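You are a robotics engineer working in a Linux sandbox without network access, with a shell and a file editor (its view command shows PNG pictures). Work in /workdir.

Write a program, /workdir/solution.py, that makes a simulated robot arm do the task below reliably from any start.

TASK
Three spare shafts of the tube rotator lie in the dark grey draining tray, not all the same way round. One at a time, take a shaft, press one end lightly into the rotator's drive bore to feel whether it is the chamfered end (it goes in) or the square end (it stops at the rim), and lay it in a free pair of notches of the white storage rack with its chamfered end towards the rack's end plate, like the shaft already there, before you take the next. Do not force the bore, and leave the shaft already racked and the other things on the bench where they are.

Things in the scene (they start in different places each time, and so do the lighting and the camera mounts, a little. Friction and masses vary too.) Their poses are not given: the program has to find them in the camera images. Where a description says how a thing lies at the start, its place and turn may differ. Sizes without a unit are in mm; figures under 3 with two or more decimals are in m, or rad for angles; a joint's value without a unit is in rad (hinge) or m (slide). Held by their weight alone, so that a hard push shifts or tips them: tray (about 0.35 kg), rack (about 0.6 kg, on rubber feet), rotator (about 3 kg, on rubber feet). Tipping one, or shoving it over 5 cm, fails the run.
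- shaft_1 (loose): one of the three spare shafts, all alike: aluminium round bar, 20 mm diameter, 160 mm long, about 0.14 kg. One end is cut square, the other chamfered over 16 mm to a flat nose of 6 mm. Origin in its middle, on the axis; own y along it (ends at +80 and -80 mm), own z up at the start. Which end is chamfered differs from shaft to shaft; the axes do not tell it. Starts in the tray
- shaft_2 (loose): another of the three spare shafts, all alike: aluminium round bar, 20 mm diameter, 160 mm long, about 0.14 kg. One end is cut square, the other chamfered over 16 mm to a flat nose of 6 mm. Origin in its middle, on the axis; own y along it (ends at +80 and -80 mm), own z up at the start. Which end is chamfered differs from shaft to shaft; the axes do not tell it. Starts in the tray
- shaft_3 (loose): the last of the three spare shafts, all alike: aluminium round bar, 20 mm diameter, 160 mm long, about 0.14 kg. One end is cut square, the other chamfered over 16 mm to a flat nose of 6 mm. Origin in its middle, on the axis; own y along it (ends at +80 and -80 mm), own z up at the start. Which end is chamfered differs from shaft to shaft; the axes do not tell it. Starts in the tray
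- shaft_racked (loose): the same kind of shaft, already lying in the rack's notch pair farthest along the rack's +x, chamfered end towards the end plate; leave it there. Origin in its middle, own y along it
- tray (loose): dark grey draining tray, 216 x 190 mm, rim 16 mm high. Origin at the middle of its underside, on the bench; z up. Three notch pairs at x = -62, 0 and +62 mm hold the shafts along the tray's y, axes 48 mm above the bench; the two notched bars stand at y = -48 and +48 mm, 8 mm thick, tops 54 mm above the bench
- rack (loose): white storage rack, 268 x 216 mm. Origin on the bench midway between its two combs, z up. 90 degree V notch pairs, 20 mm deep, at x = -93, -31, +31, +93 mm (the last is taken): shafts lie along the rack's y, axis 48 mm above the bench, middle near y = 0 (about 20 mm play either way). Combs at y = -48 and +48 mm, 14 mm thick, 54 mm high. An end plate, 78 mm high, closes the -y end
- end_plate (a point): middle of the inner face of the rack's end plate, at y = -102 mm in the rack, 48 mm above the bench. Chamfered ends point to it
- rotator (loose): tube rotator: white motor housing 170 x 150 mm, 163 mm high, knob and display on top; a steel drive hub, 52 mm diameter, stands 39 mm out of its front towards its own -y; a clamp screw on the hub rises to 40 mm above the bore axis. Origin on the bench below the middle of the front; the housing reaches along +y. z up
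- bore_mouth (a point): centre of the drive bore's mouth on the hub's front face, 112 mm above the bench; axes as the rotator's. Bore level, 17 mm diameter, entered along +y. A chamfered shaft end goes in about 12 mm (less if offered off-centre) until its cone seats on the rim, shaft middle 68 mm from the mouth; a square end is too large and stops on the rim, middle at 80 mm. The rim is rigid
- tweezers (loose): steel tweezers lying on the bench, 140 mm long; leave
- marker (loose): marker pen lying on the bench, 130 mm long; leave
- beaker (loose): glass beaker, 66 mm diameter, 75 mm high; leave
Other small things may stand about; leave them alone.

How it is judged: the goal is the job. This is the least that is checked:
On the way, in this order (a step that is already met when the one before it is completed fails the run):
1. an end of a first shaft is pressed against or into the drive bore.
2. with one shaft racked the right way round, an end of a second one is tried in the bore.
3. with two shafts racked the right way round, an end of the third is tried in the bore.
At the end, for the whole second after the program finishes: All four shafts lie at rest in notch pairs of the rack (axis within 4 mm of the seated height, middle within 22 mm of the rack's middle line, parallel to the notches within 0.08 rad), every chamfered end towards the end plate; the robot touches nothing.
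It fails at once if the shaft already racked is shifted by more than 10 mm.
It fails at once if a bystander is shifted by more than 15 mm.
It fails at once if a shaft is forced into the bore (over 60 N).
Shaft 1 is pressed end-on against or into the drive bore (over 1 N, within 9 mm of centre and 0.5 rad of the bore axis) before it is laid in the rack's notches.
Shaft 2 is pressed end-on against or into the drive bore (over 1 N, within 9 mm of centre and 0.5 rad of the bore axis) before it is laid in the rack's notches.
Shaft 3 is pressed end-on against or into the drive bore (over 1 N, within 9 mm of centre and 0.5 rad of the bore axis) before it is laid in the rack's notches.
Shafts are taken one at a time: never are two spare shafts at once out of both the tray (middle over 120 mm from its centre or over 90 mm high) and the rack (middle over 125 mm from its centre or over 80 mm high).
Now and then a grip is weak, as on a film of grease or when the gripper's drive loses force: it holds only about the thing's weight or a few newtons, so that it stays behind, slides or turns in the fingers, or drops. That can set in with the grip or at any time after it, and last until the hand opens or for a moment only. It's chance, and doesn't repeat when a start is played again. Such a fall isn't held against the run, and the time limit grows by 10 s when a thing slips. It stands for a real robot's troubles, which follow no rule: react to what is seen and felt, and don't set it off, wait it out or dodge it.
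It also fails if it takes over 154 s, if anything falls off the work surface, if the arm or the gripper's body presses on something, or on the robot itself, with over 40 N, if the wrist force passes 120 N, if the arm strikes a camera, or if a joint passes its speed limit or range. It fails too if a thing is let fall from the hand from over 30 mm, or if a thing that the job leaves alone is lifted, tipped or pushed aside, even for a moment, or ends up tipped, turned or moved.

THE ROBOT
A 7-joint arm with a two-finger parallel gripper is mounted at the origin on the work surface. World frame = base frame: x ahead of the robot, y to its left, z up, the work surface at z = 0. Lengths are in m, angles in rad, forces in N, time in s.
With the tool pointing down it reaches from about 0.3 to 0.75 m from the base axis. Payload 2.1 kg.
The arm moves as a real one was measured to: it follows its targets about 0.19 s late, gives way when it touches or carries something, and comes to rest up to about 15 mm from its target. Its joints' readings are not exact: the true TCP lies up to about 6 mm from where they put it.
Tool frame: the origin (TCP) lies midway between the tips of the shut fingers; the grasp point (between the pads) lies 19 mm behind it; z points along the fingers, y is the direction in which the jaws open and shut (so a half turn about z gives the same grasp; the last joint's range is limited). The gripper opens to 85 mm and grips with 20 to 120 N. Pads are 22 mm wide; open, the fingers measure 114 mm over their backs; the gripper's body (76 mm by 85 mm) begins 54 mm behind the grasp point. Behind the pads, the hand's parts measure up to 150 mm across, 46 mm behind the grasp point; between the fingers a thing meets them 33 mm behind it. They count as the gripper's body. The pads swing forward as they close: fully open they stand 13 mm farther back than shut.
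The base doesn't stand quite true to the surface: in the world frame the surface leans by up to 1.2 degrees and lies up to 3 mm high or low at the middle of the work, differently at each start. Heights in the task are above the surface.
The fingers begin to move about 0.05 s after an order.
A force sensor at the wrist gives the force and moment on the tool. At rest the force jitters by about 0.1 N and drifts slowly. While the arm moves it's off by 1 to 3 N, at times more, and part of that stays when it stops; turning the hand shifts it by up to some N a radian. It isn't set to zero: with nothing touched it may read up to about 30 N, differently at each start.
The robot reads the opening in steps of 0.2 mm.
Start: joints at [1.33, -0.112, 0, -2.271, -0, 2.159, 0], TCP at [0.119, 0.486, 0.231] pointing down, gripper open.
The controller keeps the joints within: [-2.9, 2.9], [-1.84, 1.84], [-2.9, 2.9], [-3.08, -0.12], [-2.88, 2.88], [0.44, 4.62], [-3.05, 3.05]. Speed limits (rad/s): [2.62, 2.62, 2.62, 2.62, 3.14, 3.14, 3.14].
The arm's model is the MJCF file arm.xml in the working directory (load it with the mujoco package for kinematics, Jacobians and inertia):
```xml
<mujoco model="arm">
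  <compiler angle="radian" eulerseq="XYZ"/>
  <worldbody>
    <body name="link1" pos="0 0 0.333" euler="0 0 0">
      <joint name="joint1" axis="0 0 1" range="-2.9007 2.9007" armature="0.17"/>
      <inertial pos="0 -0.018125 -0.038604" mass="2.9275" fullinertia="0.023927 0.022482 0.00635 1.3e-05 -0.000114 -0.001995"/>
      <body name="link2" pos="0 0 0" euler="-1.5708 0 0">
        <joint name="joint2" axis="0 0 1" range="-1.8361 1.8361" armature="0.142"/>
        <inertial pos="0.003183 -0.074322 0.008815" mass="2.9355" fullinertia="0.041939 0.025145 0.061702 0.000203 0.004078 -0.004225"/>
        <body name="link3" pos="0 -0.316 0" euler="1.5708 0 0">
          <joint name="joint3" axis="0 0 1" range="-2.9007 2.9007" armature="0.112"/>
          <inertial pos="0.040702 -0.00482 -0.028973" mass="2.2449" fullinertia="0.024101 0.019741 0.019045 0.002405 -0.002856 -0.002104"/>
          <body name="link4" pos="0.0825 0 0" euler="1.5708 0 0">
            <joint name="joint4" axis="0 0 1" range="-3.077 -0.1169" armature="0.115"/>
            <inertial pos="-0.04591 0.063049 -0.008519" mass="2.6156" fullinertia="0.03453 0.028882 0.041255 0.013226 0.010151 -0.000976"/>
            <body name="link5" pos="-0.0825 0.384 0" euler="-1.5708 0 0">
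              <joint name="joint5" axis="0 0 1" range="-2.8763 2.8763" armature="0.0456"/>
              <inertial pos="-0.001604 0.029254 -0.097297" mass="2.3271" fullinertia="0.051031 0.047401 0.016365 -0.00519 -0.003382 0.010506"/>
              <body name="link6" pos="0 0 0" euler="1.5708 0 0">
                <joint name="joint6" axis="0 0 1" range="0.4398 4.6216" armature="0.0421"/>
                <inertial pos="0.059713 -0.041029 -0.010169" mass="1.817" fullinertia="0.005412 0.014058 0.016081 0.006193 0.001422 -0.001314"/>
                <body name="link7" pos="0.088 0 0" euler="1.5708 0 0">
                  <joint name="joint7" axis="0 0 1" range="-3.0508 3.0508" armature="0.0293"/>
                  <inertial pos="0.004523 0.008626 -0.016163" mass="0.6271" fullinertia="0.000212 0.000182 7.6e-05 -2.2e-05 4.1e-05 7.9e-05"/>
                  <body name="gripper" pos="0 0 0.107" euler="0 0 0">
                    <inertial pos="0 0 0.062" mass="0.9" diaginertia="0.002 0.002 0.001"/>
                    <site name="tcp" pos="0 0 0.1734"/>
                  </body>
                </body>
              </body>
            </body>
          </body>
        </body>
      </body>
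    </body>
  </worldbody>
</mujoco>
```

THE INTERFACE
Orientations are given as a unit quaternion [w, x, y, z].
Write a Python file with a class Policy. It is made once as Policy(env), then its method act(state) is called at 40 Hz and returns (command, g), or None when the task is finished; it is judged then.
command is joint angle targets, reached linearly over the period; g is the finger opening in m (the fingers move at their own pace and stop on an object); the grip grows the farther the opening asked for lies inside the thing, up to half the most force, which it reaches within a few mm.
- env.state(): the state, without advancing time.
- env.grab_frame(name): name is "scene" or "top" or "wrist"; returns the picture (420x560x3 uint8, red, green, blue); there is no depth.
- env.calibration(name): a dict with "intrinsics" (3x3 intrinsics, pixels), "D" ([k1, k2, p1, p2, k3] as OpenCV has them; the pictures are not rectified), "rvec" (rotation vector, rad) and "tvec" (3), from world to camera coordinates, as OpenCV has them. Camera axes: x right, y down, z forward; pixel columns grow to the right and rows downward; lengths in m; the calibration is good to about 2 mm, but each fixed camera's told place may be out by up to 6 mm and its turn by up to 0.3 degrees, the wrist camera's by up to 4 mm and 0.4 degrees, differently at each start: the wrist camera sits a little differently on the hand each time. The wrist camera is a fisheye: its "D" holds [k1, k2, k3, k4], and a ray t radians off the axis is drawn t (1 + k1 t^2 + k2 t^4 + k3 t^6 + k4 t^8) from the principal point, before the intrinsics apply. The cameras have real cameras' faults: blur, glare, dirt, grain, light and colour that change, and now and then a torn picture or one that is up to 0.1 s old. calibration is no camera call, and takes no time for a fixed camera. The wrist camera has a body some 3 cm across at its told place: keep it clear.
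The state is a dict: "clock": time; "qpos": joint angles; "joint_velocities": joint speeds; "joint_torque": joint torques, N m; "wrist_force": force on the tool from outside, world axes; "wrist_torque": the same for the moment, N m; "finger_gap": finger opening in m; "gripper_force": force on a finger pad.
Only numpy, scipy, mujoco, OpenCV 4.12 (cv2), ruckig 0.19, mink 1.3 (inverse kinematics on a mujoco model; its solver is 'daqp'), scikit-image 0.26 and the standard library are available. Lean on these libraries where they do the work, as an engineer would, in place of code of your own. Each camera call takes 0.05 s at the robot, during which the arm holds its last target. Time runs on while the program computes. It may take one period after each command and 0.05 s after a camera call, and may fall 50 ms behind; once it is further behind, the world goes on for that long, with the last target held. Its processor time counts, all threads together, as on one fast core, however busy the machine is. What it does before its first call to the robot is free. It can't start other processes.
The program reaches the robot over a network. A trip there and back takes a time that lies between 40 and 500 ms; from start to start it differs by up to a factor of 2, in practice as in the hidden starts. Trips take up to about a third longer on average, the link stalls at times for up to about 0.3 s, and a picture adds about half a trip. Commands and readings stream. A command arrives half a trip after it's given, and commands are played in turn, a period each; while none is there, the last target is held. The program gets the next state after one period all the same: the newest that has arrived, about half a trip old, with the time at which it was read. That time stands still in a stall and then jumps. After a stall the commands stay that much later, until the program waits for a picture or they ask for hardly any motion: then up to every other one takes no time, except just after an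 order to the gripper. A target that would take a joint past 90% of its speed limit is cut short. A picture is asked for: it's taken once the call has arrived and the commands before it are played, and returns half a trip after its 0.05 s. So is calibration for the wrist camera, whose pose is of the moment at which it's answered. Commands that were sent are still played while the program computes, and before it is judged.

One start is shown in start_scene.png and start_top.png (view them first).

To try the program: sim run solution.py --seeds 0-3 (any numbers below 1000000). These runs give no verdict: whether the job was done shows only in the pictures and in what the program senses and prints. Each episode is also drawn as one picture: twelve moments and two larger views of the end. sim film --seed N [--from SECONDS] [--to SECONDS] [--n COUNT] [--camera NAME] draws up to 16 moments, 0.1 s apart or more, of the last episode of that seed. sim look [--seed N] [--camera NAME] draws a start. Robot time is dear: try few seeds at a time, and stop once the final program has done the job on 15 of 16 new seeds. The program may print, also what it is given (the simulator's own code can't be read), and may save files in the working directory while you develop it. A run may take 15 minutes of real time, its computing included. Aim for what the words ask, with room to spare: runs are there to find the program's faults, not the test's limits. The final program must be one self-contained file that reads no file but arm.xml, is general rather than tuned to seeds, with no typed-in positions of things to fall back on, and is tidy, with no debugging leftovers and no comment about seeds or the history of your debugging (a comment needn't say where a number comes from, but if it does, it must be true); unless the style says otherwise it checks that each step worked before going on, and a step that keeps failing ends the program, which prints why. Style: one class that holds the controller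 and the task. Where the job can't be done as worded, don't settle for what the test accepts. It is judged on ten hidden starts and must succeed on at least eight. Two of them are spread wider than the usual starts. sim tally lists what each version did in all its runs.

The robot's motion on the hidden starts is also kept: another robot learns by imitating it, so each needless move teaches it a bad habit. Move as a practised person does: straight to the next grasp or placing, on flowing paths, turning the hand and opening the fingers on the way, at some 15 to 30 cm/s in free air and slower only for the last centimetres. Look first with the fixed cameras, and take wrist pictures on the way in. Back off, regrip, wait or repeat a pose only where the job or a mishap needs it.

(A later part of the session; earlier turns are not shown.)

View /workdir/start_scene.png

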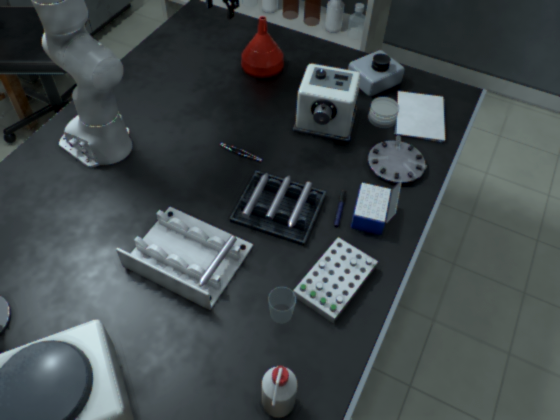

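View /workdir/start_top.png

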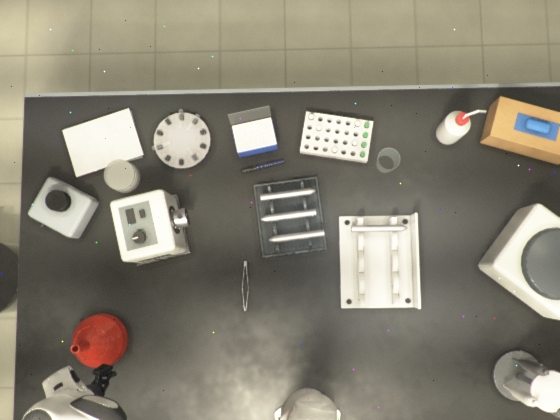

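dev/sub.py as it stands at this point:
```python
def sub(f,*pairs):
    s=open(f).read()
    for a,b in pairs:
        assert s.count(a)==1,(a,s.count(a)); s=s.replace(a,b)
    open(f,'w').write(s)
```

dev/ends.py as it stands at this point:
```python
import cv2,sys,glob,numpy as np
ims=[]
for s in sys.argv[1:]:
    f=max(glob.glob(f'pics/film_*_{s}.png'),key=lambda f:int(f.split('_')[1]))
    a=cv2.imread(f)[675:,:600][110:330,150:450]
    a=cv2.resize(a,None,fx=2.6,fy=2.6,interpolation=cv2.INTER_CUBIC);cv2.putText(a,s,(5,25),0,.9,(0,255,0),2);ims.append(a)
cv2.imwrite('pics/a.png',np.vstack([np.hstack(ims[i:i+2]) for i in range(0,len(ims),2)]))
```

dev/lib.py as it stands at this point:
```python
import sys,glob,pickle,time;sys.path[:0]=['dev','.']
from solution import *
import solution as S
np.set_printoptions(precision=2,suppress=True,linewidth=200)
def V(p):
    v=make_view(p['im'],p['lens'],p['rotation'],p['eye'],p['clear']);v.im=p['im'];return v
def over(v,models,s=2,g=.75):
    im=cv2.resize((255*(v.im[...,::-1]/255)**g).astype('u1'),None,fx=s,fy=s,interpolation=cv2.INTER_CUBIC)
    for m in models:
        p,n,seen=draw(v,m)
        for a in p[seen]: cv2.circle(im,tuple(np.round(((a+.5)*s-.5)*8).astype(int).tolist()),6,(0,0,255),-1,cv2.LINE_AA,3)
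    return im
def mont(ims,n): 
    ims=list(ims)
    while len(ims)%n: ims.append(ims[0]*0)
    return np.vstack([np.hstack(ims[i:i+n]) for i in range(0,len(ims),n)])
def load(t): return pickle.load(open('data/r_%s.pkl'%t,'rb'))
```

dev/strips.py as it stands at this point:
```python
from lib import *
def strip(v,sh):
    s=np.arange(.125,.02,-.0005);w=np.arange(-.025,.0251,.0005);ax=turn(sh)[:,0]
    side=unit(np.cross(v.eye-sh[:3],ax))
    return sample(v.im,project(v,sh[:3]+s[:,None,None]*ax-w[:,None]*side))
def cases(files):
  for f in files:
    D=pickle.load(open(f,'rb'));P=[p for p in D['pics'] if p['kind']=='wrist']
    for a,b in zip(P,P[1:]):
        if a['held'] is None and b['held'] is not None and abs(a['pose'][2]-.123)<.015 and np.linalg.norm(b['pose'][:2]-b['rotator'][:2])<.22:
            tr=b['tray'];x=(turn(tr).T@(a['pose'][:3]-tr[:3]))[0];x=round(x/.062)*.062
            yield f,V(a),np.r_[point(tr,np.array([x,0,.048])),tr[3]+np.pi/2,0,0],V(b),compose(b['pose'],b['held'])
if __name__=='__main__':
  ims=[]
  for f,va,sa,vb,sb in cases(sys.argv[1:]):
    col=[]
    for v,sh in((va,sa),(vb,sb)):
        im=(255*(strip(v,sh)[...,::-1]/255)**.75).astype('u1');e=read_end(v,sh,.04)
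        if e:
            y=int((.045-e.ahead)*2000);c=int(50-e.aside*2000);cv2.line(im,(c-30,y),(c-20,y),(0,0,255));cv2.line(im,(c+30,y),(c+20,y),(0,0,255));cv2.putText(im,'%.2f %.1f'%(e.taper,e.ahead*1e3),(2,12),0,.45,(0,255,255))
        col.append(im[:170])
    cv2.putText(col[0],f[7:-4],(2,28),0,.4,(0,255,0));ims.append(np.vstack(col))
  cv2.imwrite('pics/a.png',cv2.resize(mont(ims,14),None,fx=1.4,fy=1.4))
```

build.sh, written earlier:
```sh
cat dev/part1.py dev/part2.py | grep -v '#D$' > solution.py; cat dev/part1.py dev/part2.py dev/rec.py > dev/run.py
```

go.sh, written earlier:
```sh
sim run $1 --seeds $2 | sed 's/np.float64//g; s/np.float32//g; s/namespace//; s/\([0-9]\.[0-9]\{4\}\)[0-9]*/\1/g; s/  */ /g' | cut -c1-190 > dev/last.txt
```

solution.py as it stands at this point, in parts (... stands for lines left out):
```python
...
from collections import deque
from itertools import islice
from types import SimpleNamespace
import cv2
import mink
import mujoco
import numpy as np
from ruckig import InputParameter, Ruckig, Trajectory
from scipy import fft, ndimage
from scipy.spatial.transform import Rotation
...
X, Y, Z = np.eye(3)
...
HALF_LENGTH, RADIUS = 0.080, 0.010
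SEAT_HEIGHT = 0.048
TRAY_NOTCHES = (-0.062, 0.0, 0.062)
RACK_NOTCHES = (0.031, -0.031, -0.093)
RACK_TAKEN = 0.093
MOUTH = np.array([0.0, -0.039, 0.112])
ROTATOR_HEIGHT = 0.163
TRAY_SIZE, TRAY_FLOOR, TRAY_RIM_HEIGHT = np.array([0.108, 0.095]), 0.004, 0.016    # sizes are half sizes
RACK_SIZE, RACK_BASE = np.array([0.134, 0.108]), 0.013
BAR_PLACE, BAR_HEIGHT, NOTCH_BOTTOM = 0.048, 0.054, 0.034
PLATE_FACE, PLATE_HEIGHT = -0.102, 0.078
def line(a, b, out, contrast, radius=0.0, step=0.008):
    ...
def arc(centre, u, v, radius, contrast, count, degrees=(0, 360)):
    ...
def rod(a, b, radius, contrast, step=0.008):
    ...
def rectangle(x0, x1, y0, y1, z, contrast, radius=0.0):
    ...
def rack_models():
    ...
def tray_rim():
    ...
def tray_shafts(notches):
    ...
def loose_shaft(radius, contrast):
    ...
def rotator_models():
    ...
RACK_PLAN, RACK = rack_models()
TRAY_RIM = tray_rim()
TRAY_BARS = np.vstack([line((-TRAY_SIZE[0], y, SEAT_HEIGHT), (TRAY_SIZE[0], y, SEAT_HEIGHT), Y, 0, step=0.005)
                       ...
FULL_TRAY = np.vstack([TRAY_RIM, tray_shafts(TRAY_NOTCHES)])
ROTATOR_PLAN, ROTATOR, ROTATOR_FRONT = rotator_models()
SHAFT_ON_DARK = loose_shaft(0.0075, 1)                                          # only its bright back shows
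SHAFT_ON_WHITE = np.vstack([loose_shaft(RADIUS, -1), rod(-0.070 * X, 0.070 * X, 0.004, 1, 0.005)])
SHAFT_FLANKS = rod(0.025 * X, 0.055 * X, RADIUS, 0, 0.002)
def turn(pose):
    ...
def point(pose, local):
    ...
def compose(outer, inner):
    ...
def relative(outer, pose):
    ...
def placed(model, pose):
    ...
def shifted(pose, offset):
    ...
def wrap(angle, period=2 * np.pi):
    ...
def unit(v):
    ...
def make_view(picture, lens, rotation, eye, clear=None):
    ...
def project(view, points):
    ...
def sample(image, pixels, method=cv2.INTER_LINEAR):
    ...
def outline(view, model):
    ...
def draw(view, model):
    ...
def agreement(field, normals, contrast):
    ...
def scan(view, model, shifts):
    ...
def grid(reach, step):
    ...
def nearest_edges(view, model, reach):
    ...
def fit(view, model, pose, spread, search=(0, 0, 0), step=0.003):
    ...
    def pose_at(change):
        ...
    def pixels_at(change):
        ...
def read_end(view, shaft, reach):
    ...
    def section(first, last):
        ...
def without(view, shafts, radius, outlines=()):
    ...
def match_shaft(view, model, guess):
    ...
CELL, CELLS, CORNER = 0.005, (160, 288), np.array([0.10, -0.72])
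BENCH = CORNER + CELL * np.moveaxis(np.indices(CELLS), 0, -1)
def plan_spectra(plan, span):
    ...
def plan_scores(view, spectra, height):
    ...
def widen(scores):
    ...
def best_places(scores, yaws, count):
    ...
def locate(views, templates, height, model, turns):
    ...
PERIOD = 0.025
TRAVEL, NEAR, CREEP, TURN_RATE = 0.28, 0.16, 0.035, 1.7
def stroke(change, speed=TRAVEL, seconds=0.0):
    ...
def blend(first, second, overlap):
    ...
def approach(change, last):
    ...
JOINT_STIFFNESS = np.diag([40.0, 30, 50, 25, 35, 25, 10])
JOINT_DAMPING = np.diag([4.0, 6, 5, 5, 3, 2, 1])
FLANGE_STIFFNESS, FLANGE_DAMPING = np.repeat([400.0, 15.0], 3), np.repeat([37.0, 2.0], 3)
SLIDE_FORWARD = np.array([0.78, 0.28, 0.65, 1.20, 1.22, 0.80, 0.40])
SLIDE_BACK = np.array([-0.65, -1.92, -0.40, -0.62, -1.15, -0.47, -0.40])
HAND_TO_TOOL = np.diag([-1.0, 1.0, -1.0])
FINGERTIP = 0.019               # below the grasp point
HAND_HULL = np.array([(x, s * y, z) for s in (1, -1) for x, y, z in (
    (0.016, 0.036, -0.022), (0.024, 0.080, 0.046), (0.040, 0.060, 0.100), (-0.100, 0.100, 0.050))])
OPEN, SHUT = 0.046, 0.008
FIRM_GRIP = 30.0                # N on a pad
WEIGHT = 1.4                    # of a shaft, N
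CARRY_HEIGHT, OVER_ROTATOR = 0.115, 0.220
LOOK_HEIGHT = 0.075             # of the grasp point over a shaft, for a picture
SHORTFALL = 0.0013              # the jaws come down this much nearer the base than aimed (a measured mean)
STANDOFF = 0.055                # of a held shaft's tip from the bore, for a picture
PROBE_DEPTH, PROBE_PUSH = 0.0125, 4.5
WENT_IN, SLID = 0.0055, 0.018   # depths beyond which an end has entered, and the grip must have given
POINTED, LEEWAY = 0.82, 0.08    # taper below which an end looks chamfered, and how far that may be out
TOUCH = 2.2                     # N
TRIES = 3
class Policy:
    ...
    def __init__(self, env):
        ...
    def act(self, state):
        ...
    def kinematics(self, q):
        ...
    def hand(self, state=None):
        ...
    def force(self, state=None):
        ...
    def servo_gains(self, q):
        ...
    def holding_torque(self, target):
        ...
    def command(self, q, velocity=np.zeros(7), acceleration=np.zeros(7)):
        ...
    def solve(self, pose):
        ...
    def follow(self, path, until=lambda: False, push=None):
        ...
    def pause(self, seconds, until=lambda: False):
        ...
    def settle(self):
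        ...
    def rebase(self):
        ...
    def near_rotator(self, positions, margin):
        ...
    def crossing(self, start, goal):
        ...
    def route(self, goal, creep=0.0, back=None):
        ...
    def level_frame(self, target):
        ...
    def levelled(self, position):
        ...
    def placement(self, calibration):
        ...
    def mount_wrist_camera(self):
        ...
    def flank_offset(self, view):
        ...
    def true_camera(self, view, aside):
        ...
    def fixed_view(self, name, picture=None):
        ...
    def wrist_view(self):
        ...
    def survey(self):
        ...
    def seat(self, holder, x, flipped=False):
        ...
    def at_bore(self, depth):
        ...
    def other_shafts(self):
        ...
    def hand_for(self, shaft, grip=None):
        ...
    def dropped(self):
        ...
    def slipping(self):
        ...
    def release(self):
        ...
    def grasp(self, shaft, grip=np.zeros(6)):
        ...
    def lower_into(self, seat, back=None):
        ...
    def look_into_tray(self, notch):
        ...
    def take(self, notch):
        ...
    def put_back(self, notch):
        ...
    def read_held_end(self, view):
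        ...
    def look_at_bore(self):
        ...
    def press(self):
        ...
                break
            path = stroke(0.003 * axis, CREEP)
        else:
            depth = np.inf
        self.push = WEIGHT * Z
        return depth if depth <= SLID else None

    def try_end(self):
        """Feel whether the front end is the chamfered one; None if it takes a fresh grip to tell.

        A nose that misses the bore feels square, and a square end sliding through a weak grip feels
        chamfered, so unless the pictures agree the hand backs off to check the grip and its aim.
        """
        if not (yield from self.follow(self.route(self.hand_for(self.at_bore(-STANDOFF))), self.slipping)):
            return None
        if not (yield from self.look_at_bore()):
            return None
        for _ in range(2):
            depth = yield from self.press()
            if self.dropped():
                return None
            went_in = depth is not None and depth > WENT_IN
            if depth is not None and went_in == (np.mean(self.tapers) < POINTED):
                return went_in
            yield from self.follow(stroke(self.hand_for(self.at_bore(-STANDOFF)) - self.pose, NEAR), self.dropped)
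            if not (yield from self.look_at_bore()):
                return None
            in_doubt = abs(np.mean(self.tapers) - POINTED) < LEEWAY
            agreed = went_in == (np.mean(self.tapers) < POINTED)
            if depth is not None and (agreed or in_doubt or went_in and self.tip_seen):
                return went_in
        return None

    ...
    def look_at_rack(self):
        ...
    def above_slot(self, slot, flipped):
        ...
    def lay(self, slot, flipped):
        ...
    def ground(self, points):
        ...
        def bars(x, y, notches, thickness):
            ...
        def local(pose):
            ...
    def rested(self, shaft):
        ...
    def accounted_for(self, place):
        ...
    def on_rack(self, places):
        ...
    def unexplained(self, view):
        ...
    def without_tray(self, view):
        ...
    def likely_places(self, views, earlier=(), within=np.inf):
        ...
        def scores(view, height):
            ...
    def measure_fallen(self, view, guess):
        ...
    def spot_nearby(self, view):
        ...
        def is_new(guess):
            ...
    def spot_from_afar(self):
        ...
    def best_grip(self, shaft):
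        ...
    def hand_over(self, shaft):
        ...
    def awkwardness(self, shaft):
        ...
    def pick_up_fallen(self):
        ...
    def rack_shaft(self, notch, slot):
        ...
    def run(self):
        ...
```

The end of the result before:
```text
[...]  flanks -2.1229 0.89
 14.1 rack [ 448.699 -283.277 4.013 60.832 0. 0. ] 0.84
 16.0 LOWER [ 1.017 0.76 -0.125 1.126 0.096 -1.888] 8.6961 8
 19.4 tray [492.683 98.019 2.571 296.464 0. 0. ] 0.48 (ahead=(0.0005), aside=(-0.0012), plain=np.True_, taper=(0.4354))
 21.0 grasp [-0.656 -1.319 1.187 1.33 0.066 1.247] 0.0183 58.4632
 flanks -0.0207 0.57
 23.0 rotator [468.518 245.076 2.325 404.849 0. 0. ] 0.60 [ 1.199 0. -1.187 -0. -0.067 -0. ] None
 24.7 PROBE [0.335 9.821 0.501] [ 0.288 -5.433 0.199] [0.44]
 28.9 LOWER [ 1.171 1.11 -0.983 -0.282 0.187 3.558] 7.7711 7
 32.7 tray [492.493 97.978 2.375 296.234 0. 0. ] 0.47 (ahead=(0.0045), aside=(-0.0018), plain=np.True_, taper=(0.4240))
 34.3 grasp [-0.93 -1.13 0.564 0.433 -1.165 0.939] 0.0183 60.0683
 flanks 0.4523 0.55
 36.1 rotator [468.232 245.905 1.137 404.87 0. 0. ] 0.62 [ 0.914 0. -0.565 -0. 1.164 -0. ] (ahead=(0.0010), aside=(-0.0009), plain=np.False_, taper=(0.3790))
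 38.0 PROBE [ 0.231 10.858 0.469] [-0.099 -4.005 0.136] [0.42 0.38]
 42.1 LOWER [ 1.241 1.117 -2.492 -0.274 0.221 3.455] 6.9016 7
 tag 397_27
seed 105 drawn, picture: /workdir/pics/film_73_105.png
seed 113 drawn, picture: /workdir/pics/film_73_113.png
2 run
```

```bash
cd /workdir && python - <<'E'
import sys;sys.path.insert(0,'dev')
from sub import sub
sub('dev/part2.py',
('''    def try_end(self):
''','''    def pictures_agree(self, went_in, leeway=0.0):
        taper = np.mean(self.tapers)
        return taper < POINTED + leeway if went_in else taper > POINTED - leeway

    def try_end(self):
'''),
('''            if depth is not None and went_in == (np.mean(self.tapers) < POINTED):
''','''            if depth is not None and self.pictures_agree(went_in):
'''),
('''            in_doubt = abs(np.mean(self.tapers) - POINTED) < LEEWAY
            agreed = went_in == (np.mean(self.tapers) < POINTED)
            if depth is not None and (agreed or in_doubt or went_in and self.tip_seen):
''','''            if depth is not None and (self.pictures_agree(went_in, LEEWAY) or (went_in and self.tip_seen)):
'''))
E
sh dev/build.sh; awk 'length>120' solution.py; grep -n "print\|#D" solution.py; sim run solution.py --seeds 120-125 | grep -v drawn; sim tally | tail -1; python dev/ends.py 120 121 122 123 124 125
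```

View /workdir/pics/a.png

```text
489:            print(f"Giving up: {reason}")
seed 120: ran (82.12 s, 3.65 s of it while the program computed)
  peaks (forces smoothed over 0.04 s; joint_speed as a share of its limit): {'wrist_N': 9.34, 'joint_speed': 0.53}
  printed:
    Giving up: a shaft has fallen where the cameras do not show it
seed 121: ran (53.4 s, 0.44 s of it while the program computed)
  peaks (forces smoothed over 0.04 s; joint_speed as a share of its limit): {'wrist_N': 9.89, 'joint_speed': 0.71}
seed 122: ran (63.4 s, 0.42 s of it while the program computed)
  peaks (forces smoothed over 0.04 s; joint_speed as a share of its limit): {'wrist_N': 9.66, 'joint_speed': 0.64}
seed 123: ran (51.83 s, 0.4 s of it while the program computed)
  peaks (forces smoothed over 0.04 s; joint_speed as a share of its limit): {'wrist_N': 10.02, 'joint_speed': 0.69}
seed 124: ran (50.09 s, 0.45 s of it while the program computed)
  peaks (forces smoothed over 0.04 s; joint_speed as a share of its limit): {'wrist_N': 11.7, 'joint_speed': 0.65}
seed 125: ran (49.7 s, 0.46 s of it while the program computed)
  peaks (forces smoothed over 0.04 s; joint_speed as a share of its limit): {'wrist_N': 10.07, 'joint_speed': 0.66}
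6 run
version 15, solution.py as it stands: 6 runs, on seeds 120-125; peak wrist force 12 N, highest fall 0 mm, largest shift of a thing to be left alone 6 mm
```

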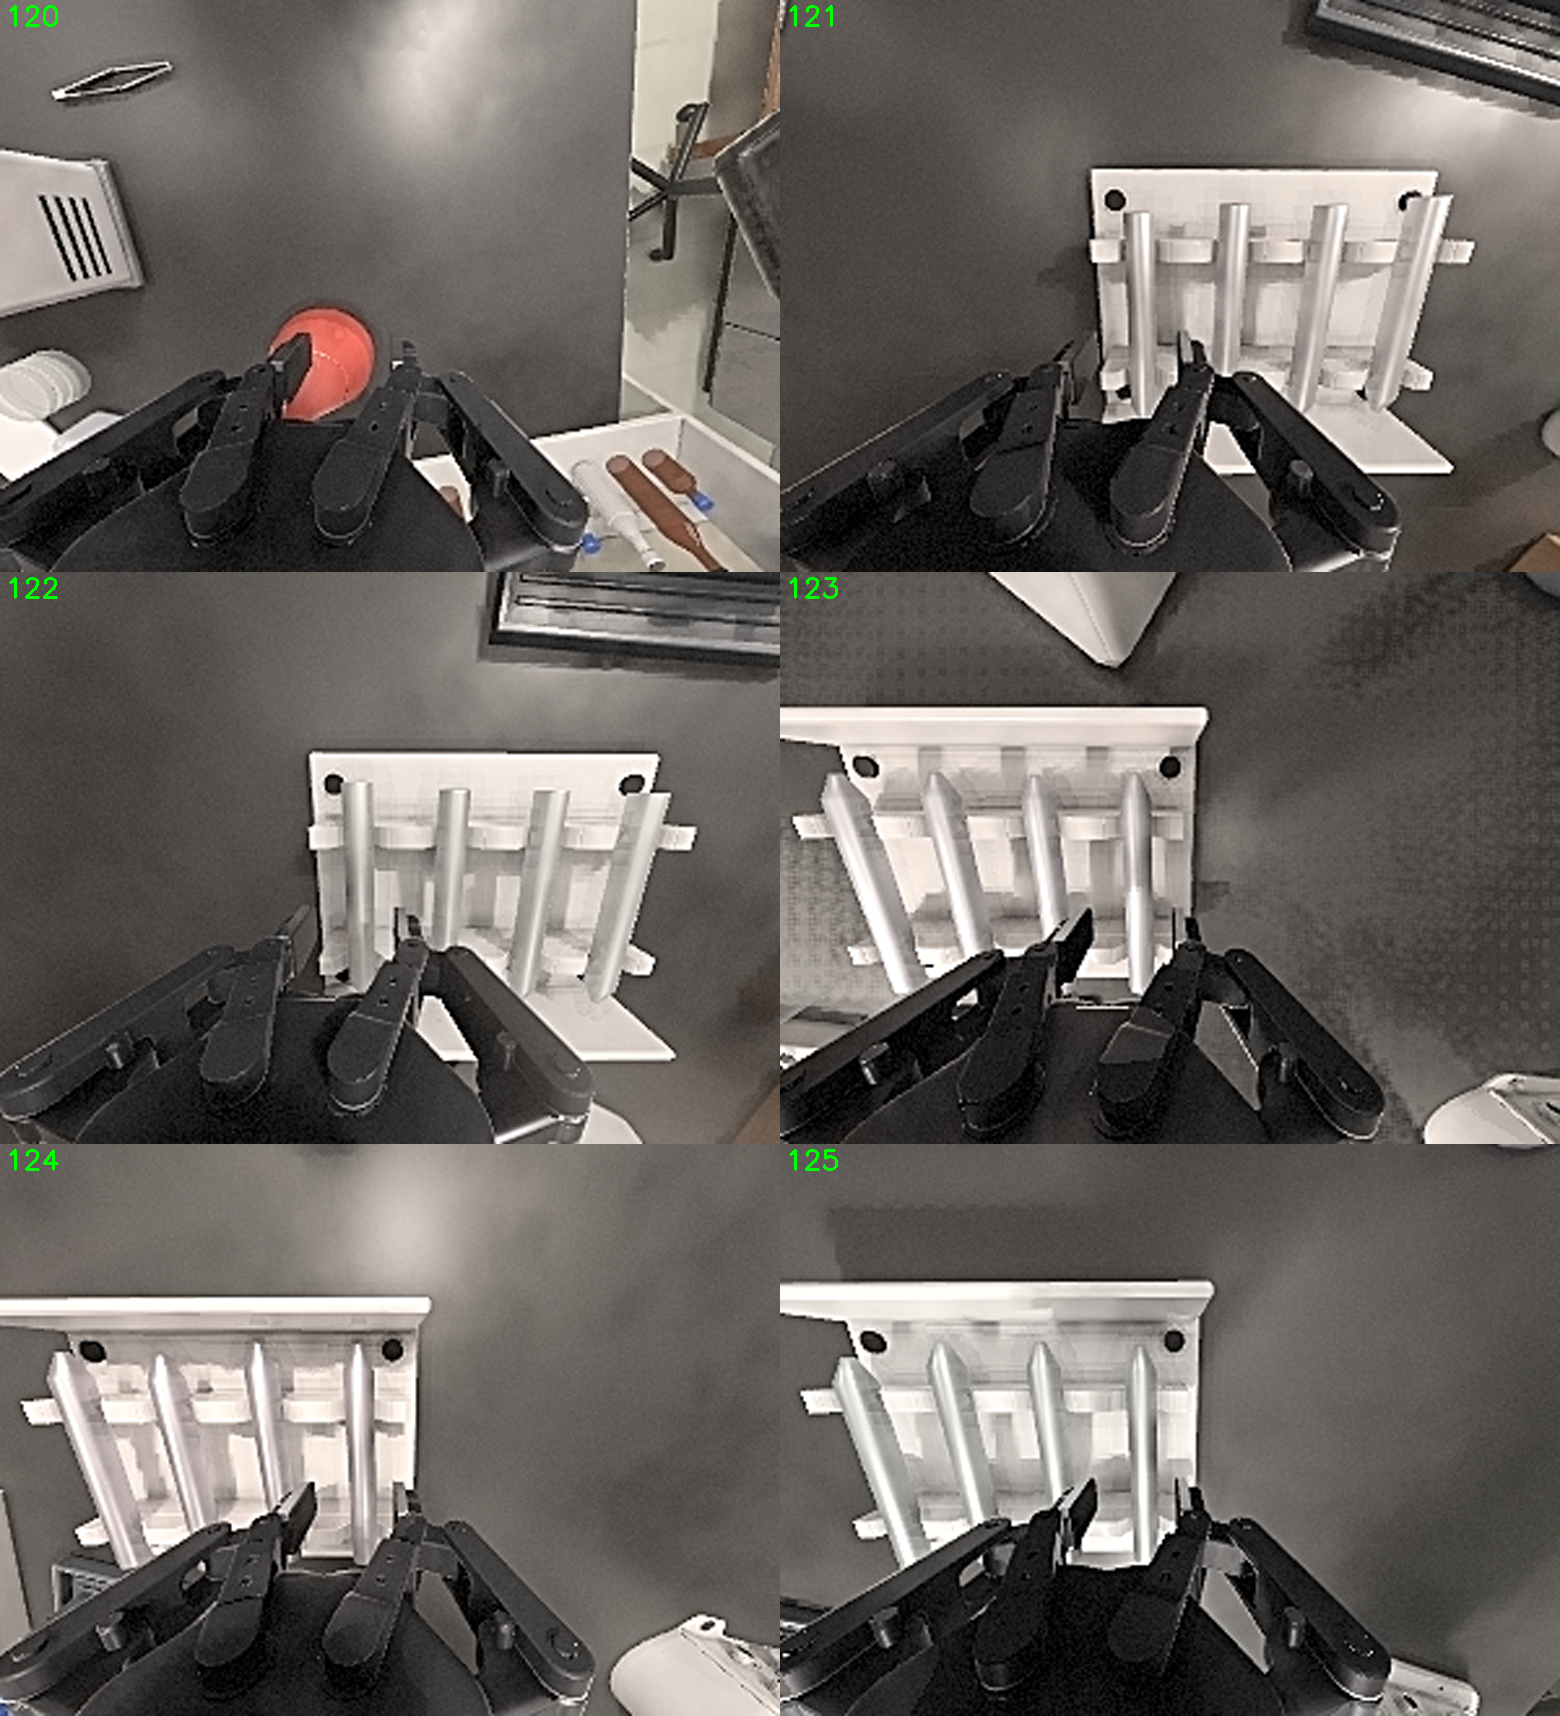

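```bash
cd /workdir && cp $(ls -t pics/film_*_120.png | head -1) pics/c.png; sh dev/go.sh dev/run.py 120; head -60 dev/last.txt; tail -3 dev/last.txt
```

View /workdir/pics/c.png

```text
seed 120: ran (84.67 s, 3.85 s of it while the program computed)
 peaks (forces smoothed over 0.04 s; joint_speed as a share of its limit): {'wrist_N': 2.51, 'joint_speed': 0.48}
 printed:
 survey rack [ 0.44 -0.359 0. -0.001 0. 0. ] 0.9566
 survey rotator [0.493 0.25 0. 6.078 0. 0. ] 0.7733
 survey tray [ 0.525 -0.1 0. 2.813 0. 0. ] 0.7630
 5.5 tray [ 525.212 -97.433 -4.497 5944.97 0. 0. ] 0.66 None
 7.7 closer [ 0.469 -0.072 0.045 1.287 -0.017 0. ] 0.3494 1.0 False
 7.7 closer [ 0.468 -0.071 0.047 1.164 0.035 0. ] 0.3972 1.0 False
 7.7 closer [ 0.468 -0.071 0.047 1.165 0.035 0. ] 0.4167 1.0 False
 7.7 closer [ 0.469 -0.072 0.046 1.292 -0. 0. ] 0.3841 1.0 False
 afar [array([0.12 , 0.585, 0.006, 1.571, 0. , 0. ]), array([0.125, 0.575, 0.006, 1.571, 0. , 0. ]), array([0.12 , 0.485, 0.006, 1.466, 0. , 0. ])]
 14.7 closer [0.129 0.587 0.006 4.823 0. 0. ] 0.1440 1.0 False
 fallen [0.129 0.587 0.006 4.823 0. 0. ] [ 0. 0. -0.011 0. 0. 0. ]
 18.9 tray [ 525.268 -97.253 -4.314 5945.435 0. 0. ] 0.63 None
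 21.2 closer [ 0.469 -0.072 0.046 1.29 -0. 0. ] 0.3626 1.0 False
 21.2 closer [ 0.468 -0.071 0.047 1.163 0.035 0. ] 0.3917 1.0 False
 21.2 closer [ 0.468 -0.071 0.047 1.163 0.035 0. ] 0.4137 1.0 False
 21.2 closer [ 0.469 -0.072 0.046 1.293 -0. 0. ] 0.3554 1.0 False
 afar [array([0.16 , 0.605, 0.006, 0.942, 0. , 0. ]), array([0.165, 0.595, 0.006, 0.942, 0. , 0. ]), array([0.18 , 0.425, 0.006, 1.571, 0. , 0. ])]
 28.5 closer [0.151 0.588 0.006 4.229 0. 0. ] 0.1604 1.0 False
 fallen [0.151 0.588 0.006 4.229 0. 0. ] [ 0. 0. -0.011 0. 0. 0. ]
 32.8 tray [ 525.285 -97.391 -4.386 5945.649 0. 0. ] 0.66 None
 35.1 closer [ 0.471 -0.073 0.045 1.236 -0.017 0. ] 0.3541 1.0 False
 35.1 closer [ 0.468 -0.071 0.047 1.167 0.035 0. ] 0.3859 1.0 False
 35.1 closer [ 0.468 -0.07 0.047 1.167 0.035 0. ] 0.3950 1.0 False
 35.1 closer [ 0.468 -0.072 0.045 1.29 -0.017 0. ] 0.3705 1.0 False
 afar [array([0.22 , 0.66 , 0.006, 1.571, 0. , 0. ]), array([0.225, 0.665, 0.006, 1.571, 0. , 0. ]), array([0.1 , 0.495, 0.006, 1.257, 0. , 0. ])]
 42.6 closer [0.2 0.681 0.006 4.774 0. 0. ] 0.0825 1.0 False
 fallen [0.2 0.681 0.006 4.774 0. 0. ] [ 0. 0. -0.011 0. 0. 0. ]
 46.9 tray [ 525.254 -97.344 -4.385 5946.258 0. 0. ] 0.64 None
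 49.2 closer [ 0.469 -0.071 0.046 1.29 -0. 0. ] 0.3682 1.0 False
 49.2 closer [ 0.468 -0.071 0.047 1.164 0.035 0. ] 0.3897 1.0 False
 49.2 closer [ 0.468 -0.071 0.047 1.165 0.035 0. ] 0.4093 1.0 False
 49.2 closer [ 0.469 -0.072 0.046 1.291 -0. 0. ] 0.3813 1.0 False
 afar [array([0.215, 0.415, 0.006, 1.466, 0. , 0. ]), array([0.22 , 0.405, 0.006, 1.466, 0. , 0. ]), array([0.25 , 0.35 , 0.006, 1.571, 0. , 0. ])]
 56.1 closer [0.222 0.427 0.006 4.765 0. 0. ] 0.1091 1.0 False
 fallen [0.222 0.427 0.006 4.765 0. 0. ] [ 0. 0. -0.011 0. 0. 0. ]
 59.7 tray [ 525.319 -97.282 -4.348 5945.957 0. 0. ] 0.67 None
 62.0 closer [ 0.469 -0.072 0.046 1.289 -0. 0. ] 0.3637 1.0 False
 62.0 closer [ 0.468 -0.071 0.047 1.165 0.035 0. ] 0.3917 1.0 False
 62.0 closer [ 0.468 -0.071 0.047 1.165 0.035 0. ] 0.4101 1.0 False
 62.0 closer [ 0.469 -0.072 0.046 1.29 -0. 0. ] 0.3804 1.0 False
 afar [array([0.365, 0.53 , 0.006, 1.466, 0. , 0. ]), array([0.365, 0.5 , 0.006, 1.466, 0. , 0. ]), array([0.365, 0.52 , 0.006, 1.466, 0. , 0. ])]
 69.6 closer [0.382 0.513 0.006 4.45 0. 0. ] 0.0379 1.0 False
 fallen [0.382 0.513 0.006 4.45 0. 0. ] [ 0. 0. -0.011 0. 0. 0. ]
 73.4 tray [ 525.245 -97.315 -4.349 5945.694 0. 0. ] 0.65 None
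 75.7 closer [ 0.469 -0.071 0.046 1.292 0.017 0. ] 0.3779 1.0 False
 75.7 closer [ 0.468 -0.07 0.046 1.164 0.035 0. ] 0.4091 1.0 False
 75.7 closer [ 0.468 -0.071 0.046 1.163 0.035 0. ] 0.4219 1.0 False
 75.7 closer [ 0.468 -0.07 0.046 1.163 0.035 0. ] 0.4133 1.0 False
 afar [array([0.32 , 0.475, 0.006, 1.571, 0. , 0. ]), array([0.1 , 0.495, 0.006, 1.257, 0. , 0. ]), array([0.32 , 0.48 , 0.006, 1.571, 0. , 0. ])]
 83.0 closer [0.302 0.465 0.006 4.835 0. 0. ] 0.0970 1.0 False
 fallen [0.302 0.465 0.006 4.835 0. 0. ] [ 0. 0. -0.011 0. 0. 0. ]
 Giving up: a shaft could not be taken, tried and racked in six attempts
 tag 415_30
seed 120 drawn, picture: /workdir/pics/film_80_120.png
1 run
 tag 415_30
seed 120 drawn, picture: /workdir/pics/film_80_120.png
1 run
```

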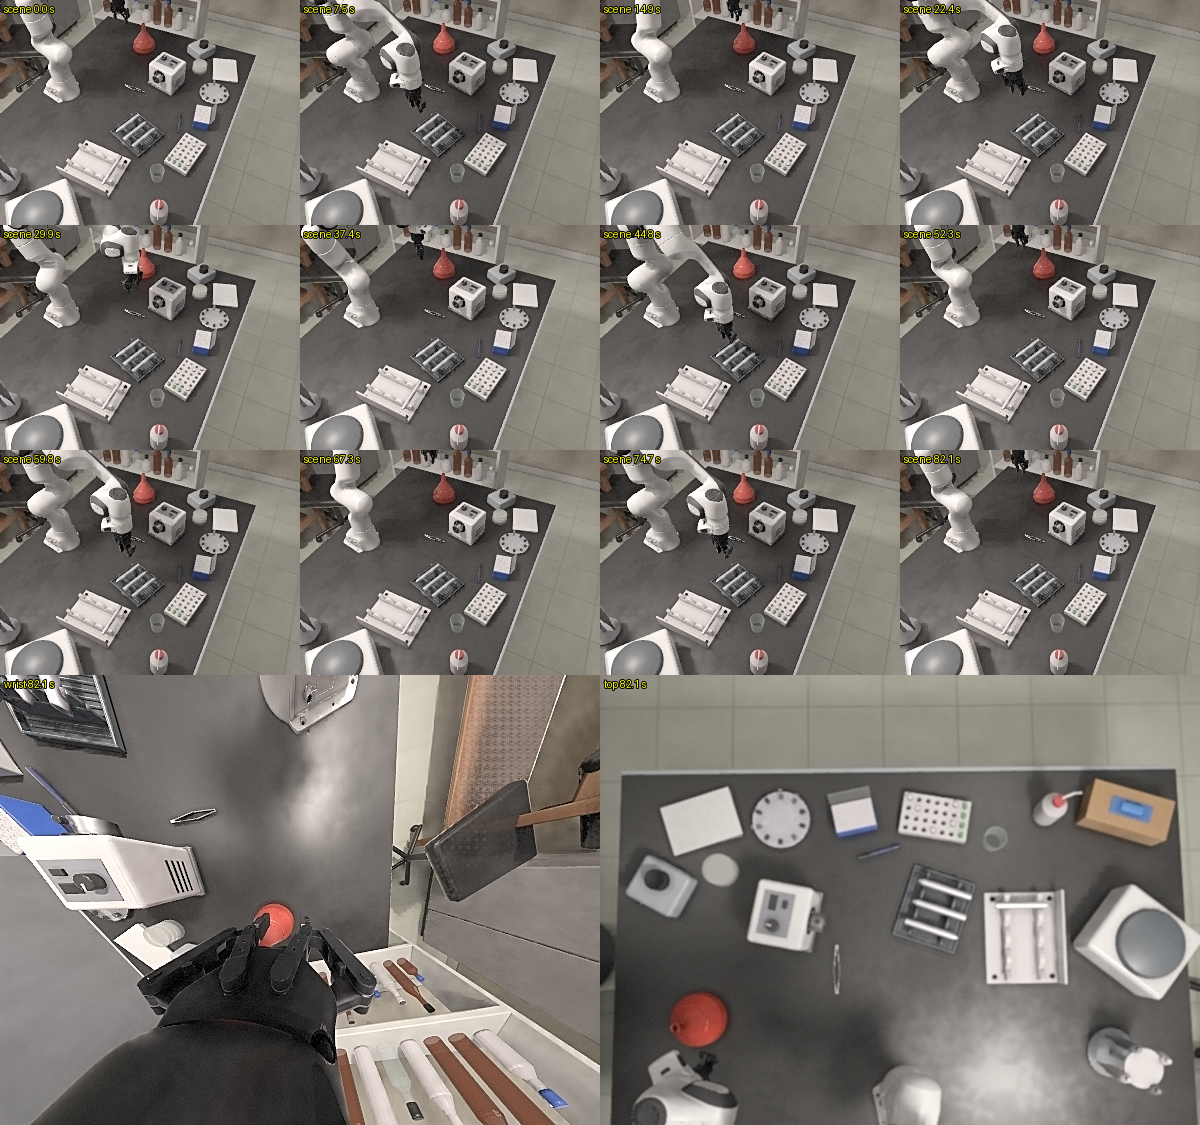

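```bash
cd /workdir && cat > dev/t120.py <<'E'
from lib import *
from strips import strip
D=load('415_30');W=[p for p in D['pics'] if p['kind']=='wrist'];P=S.Policy(None)
v=V(W[0]);seat=P.seat(W[1]['tray'],-.062)
a=over(v,[placed(loose_shaft(.01,1),seat)[::3]],3,1)[150:990,450:1300]
b=cv2.resize(strip(v,seat)[...,::-1],None,fx=4,fy=4)
cv2.imwrite('pics/b.png',np.hstack([a,b[:840]]))
along, across = np.arange(0.026, HALF_LENGTH + .035, 0.0005), np.linspace(-0.030, 0.030, 121)
axis = turn(seat) @ X;side = unit(np.cross(v.eye - seat[:3], axis))
s = sample(v.grey, project(v, seat[:3] + along[:, None, None] * axis + across[:, None] * side))
np.set_printoptions(precision=1);print(np.c_[along[::8]*1e3,s[::8,::6]])
E
python dev/t120.py
```

View /workdir/pics/b.png

```text
[[ 26.   13.8  13.5  12.8  12.1  11.9  12.2  12.6  14.8  15.6  15.7  15.7  15.7  15.7  15.5  15.2  15.1  15.1  15.1  15.3  14.9  12.6]
 [ 30.   14.1  13.7  13.   12.3  12.3  12.4  12.7  14.7  15.6  15.7  15.7  15.7  15.7  15.4  15.   15.   15.   15.1  15.2  14.6  12.1]
 [ 34.   13.8  13.2  12.3  11.6  11.4  11.6  12.1  14.4  15.6  15.7  15.7  15.7  15.7  15.4  14.7  14.7  14.7  14.9  14.9  14.2  11.8]
 [ 38.   13.8  13.2  12.1  11.2  11.1  11.2  11.7  14.2  15.6  15.7  15.7  15.7  15.7  15.3  14.7  14.7  14.7  14.8  14.9  14.   11.7]
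 [ 42.   13.8  13.5  12.4  11.7  11.4  11.1  11.1  14.   15.5  15.7  15.7  15.7  15.7  15.2  14.2  14.   14.1  14.2  14.6  13.8  12.2]
 [ 46.   14.2  14.3  13.8  13.3  12.4  11.1  10.6  13.4  15.4  15.7  15.7  15.7  15.7  15.1  12.7  12.3  12.6  13.1  14.   14.8  14.7]
 [ 50.   14.   14.   13.8  13.5  12.7  11.6  10.8  13.3  15.3  15.7  15.7  15.7  15.7  14.9  12.4  12.   12.7  12.9  13.9  15.   15.1]
 [ 54.   12.   11.9  11.9  11.8  11.6  11.1  10.9  13.3  15.3  15.7  15.7  15.7  15.6  14.8  12.3  11.4  11.8  12.5  13.4  13.6  12.8]
 [ 58.   10.2  10.2  10.1  10.2  10.4  10.1  10.3  13.1  15.2  15.6  15.7  15.7  15.6  14.7  11.4   9.7  10.5  12.9  14.2  13.1  10.9]
 [ 62.   11.5  11.7  11.6  11.7  12.1  12.1  11.8  13.4  15.1  15.6  15.7  15.7  15.6  14.7  12.1  11.4  12.7  13.9  14.3  13.3  11.2]
 [ 66.   11.   11.2  11.   10.8  10.8  10.7  10.4  12.8  15.1  15.6  15.7  15.7  15.6  15.   13.3  13.2  13.8  14.1  14.3  13.4  11.1]
 [ 70.   11.9  11.8  11.7  11.7  11.4  11.3  11.4  13.3  15.1  15.6  15.7  15.7  15.7  15.2  14.   13.9  14.1  14.2  14.3  13.5  11.1]
 [ 74.   12.2  12.1  12.   12.1  12.1  12.1  12.4  13.   13.7  14.3  14.8  14.9  14.7  14.5  14.3  14.2  14.1  14.2  14.4  13.6  11. ]
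 [ 78.   11.6  11.6  11.6  11.7  11.7  12.1  12.4  12.9  13.2  13.6  14.   14.1  14.2  14.5  14.7  14.7  14.6  14.6  14.6  13.6  10.8]
 [ 82.   11.9  11.7  11.7  11.7  11.5  11.8  12.3  12.9  13.4  13.8  14.1  14.3  14.4  14.6  14.7  14.7  14.6  14.5  14.6  13.4  10.9]
 [ 86.   11.   11.1  11.6  11.7  11.7  12.   12.4  12.8  13.5  13.8  14.1  14.2  14.2  14.2  14.4  14.5  14.4  14.4  14.5  13.9  13. ]
 [ 90.   12.2  12.5  12.8  13.   13.   13.1  13.4  13.7  13.9  14.2  14.3  14.5  14.5  14.5  14.7  14.8  14.9  14.9  14.9  14.8  14.9]
 [ 94.   11.2  11.2  11.3  11.2  11.3  11.2  11.2  11.3  11.4  11.6  11.6  11.7  11.7  11.8  11.8  11.9  12.   11.9  11.9  12.1  12.6]
 [ 98.   11.   11.2  11.3  11.4  11.5  11.5  11.6  11.6  11.6  11.8  11.9  11.9  12.   12.2  12.3  12.4  12.4  12.4  12.5  13.   13.1]
 [102.   11.7  11.8  12.   12.1  12.3  12.4  12.5  12.6  12.6  12.7  12.8  13.   13.1  13.2  13.2  13.2  13.2  13.2  13.2  13.3  13.4]
 [106.   11.8  12.   12.1  12.2  12.3  12.5  12.6  12.7  12.7  12.8  12.9  13.1  13.1  13.2  13.3  13.4  13.3  13.4  13.3  13.3  13.4]
 [110.   12.1  12.2  12.3  12.4  12.5  12.6  12.7  12.8  12.8  13.   13.1  13.2  13.3  13.3  13.3  13.3  13.3  13.4  13.3  13.2  13.3]
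 [114.   12.2  12.3  12.5  12.5  12.6  12.7  12.8  12.9  13.   13.1  13.2  13.3  13.3  13.4  13.4  13.4  13.4  13.4  13.4  13.4  13.4]]
```

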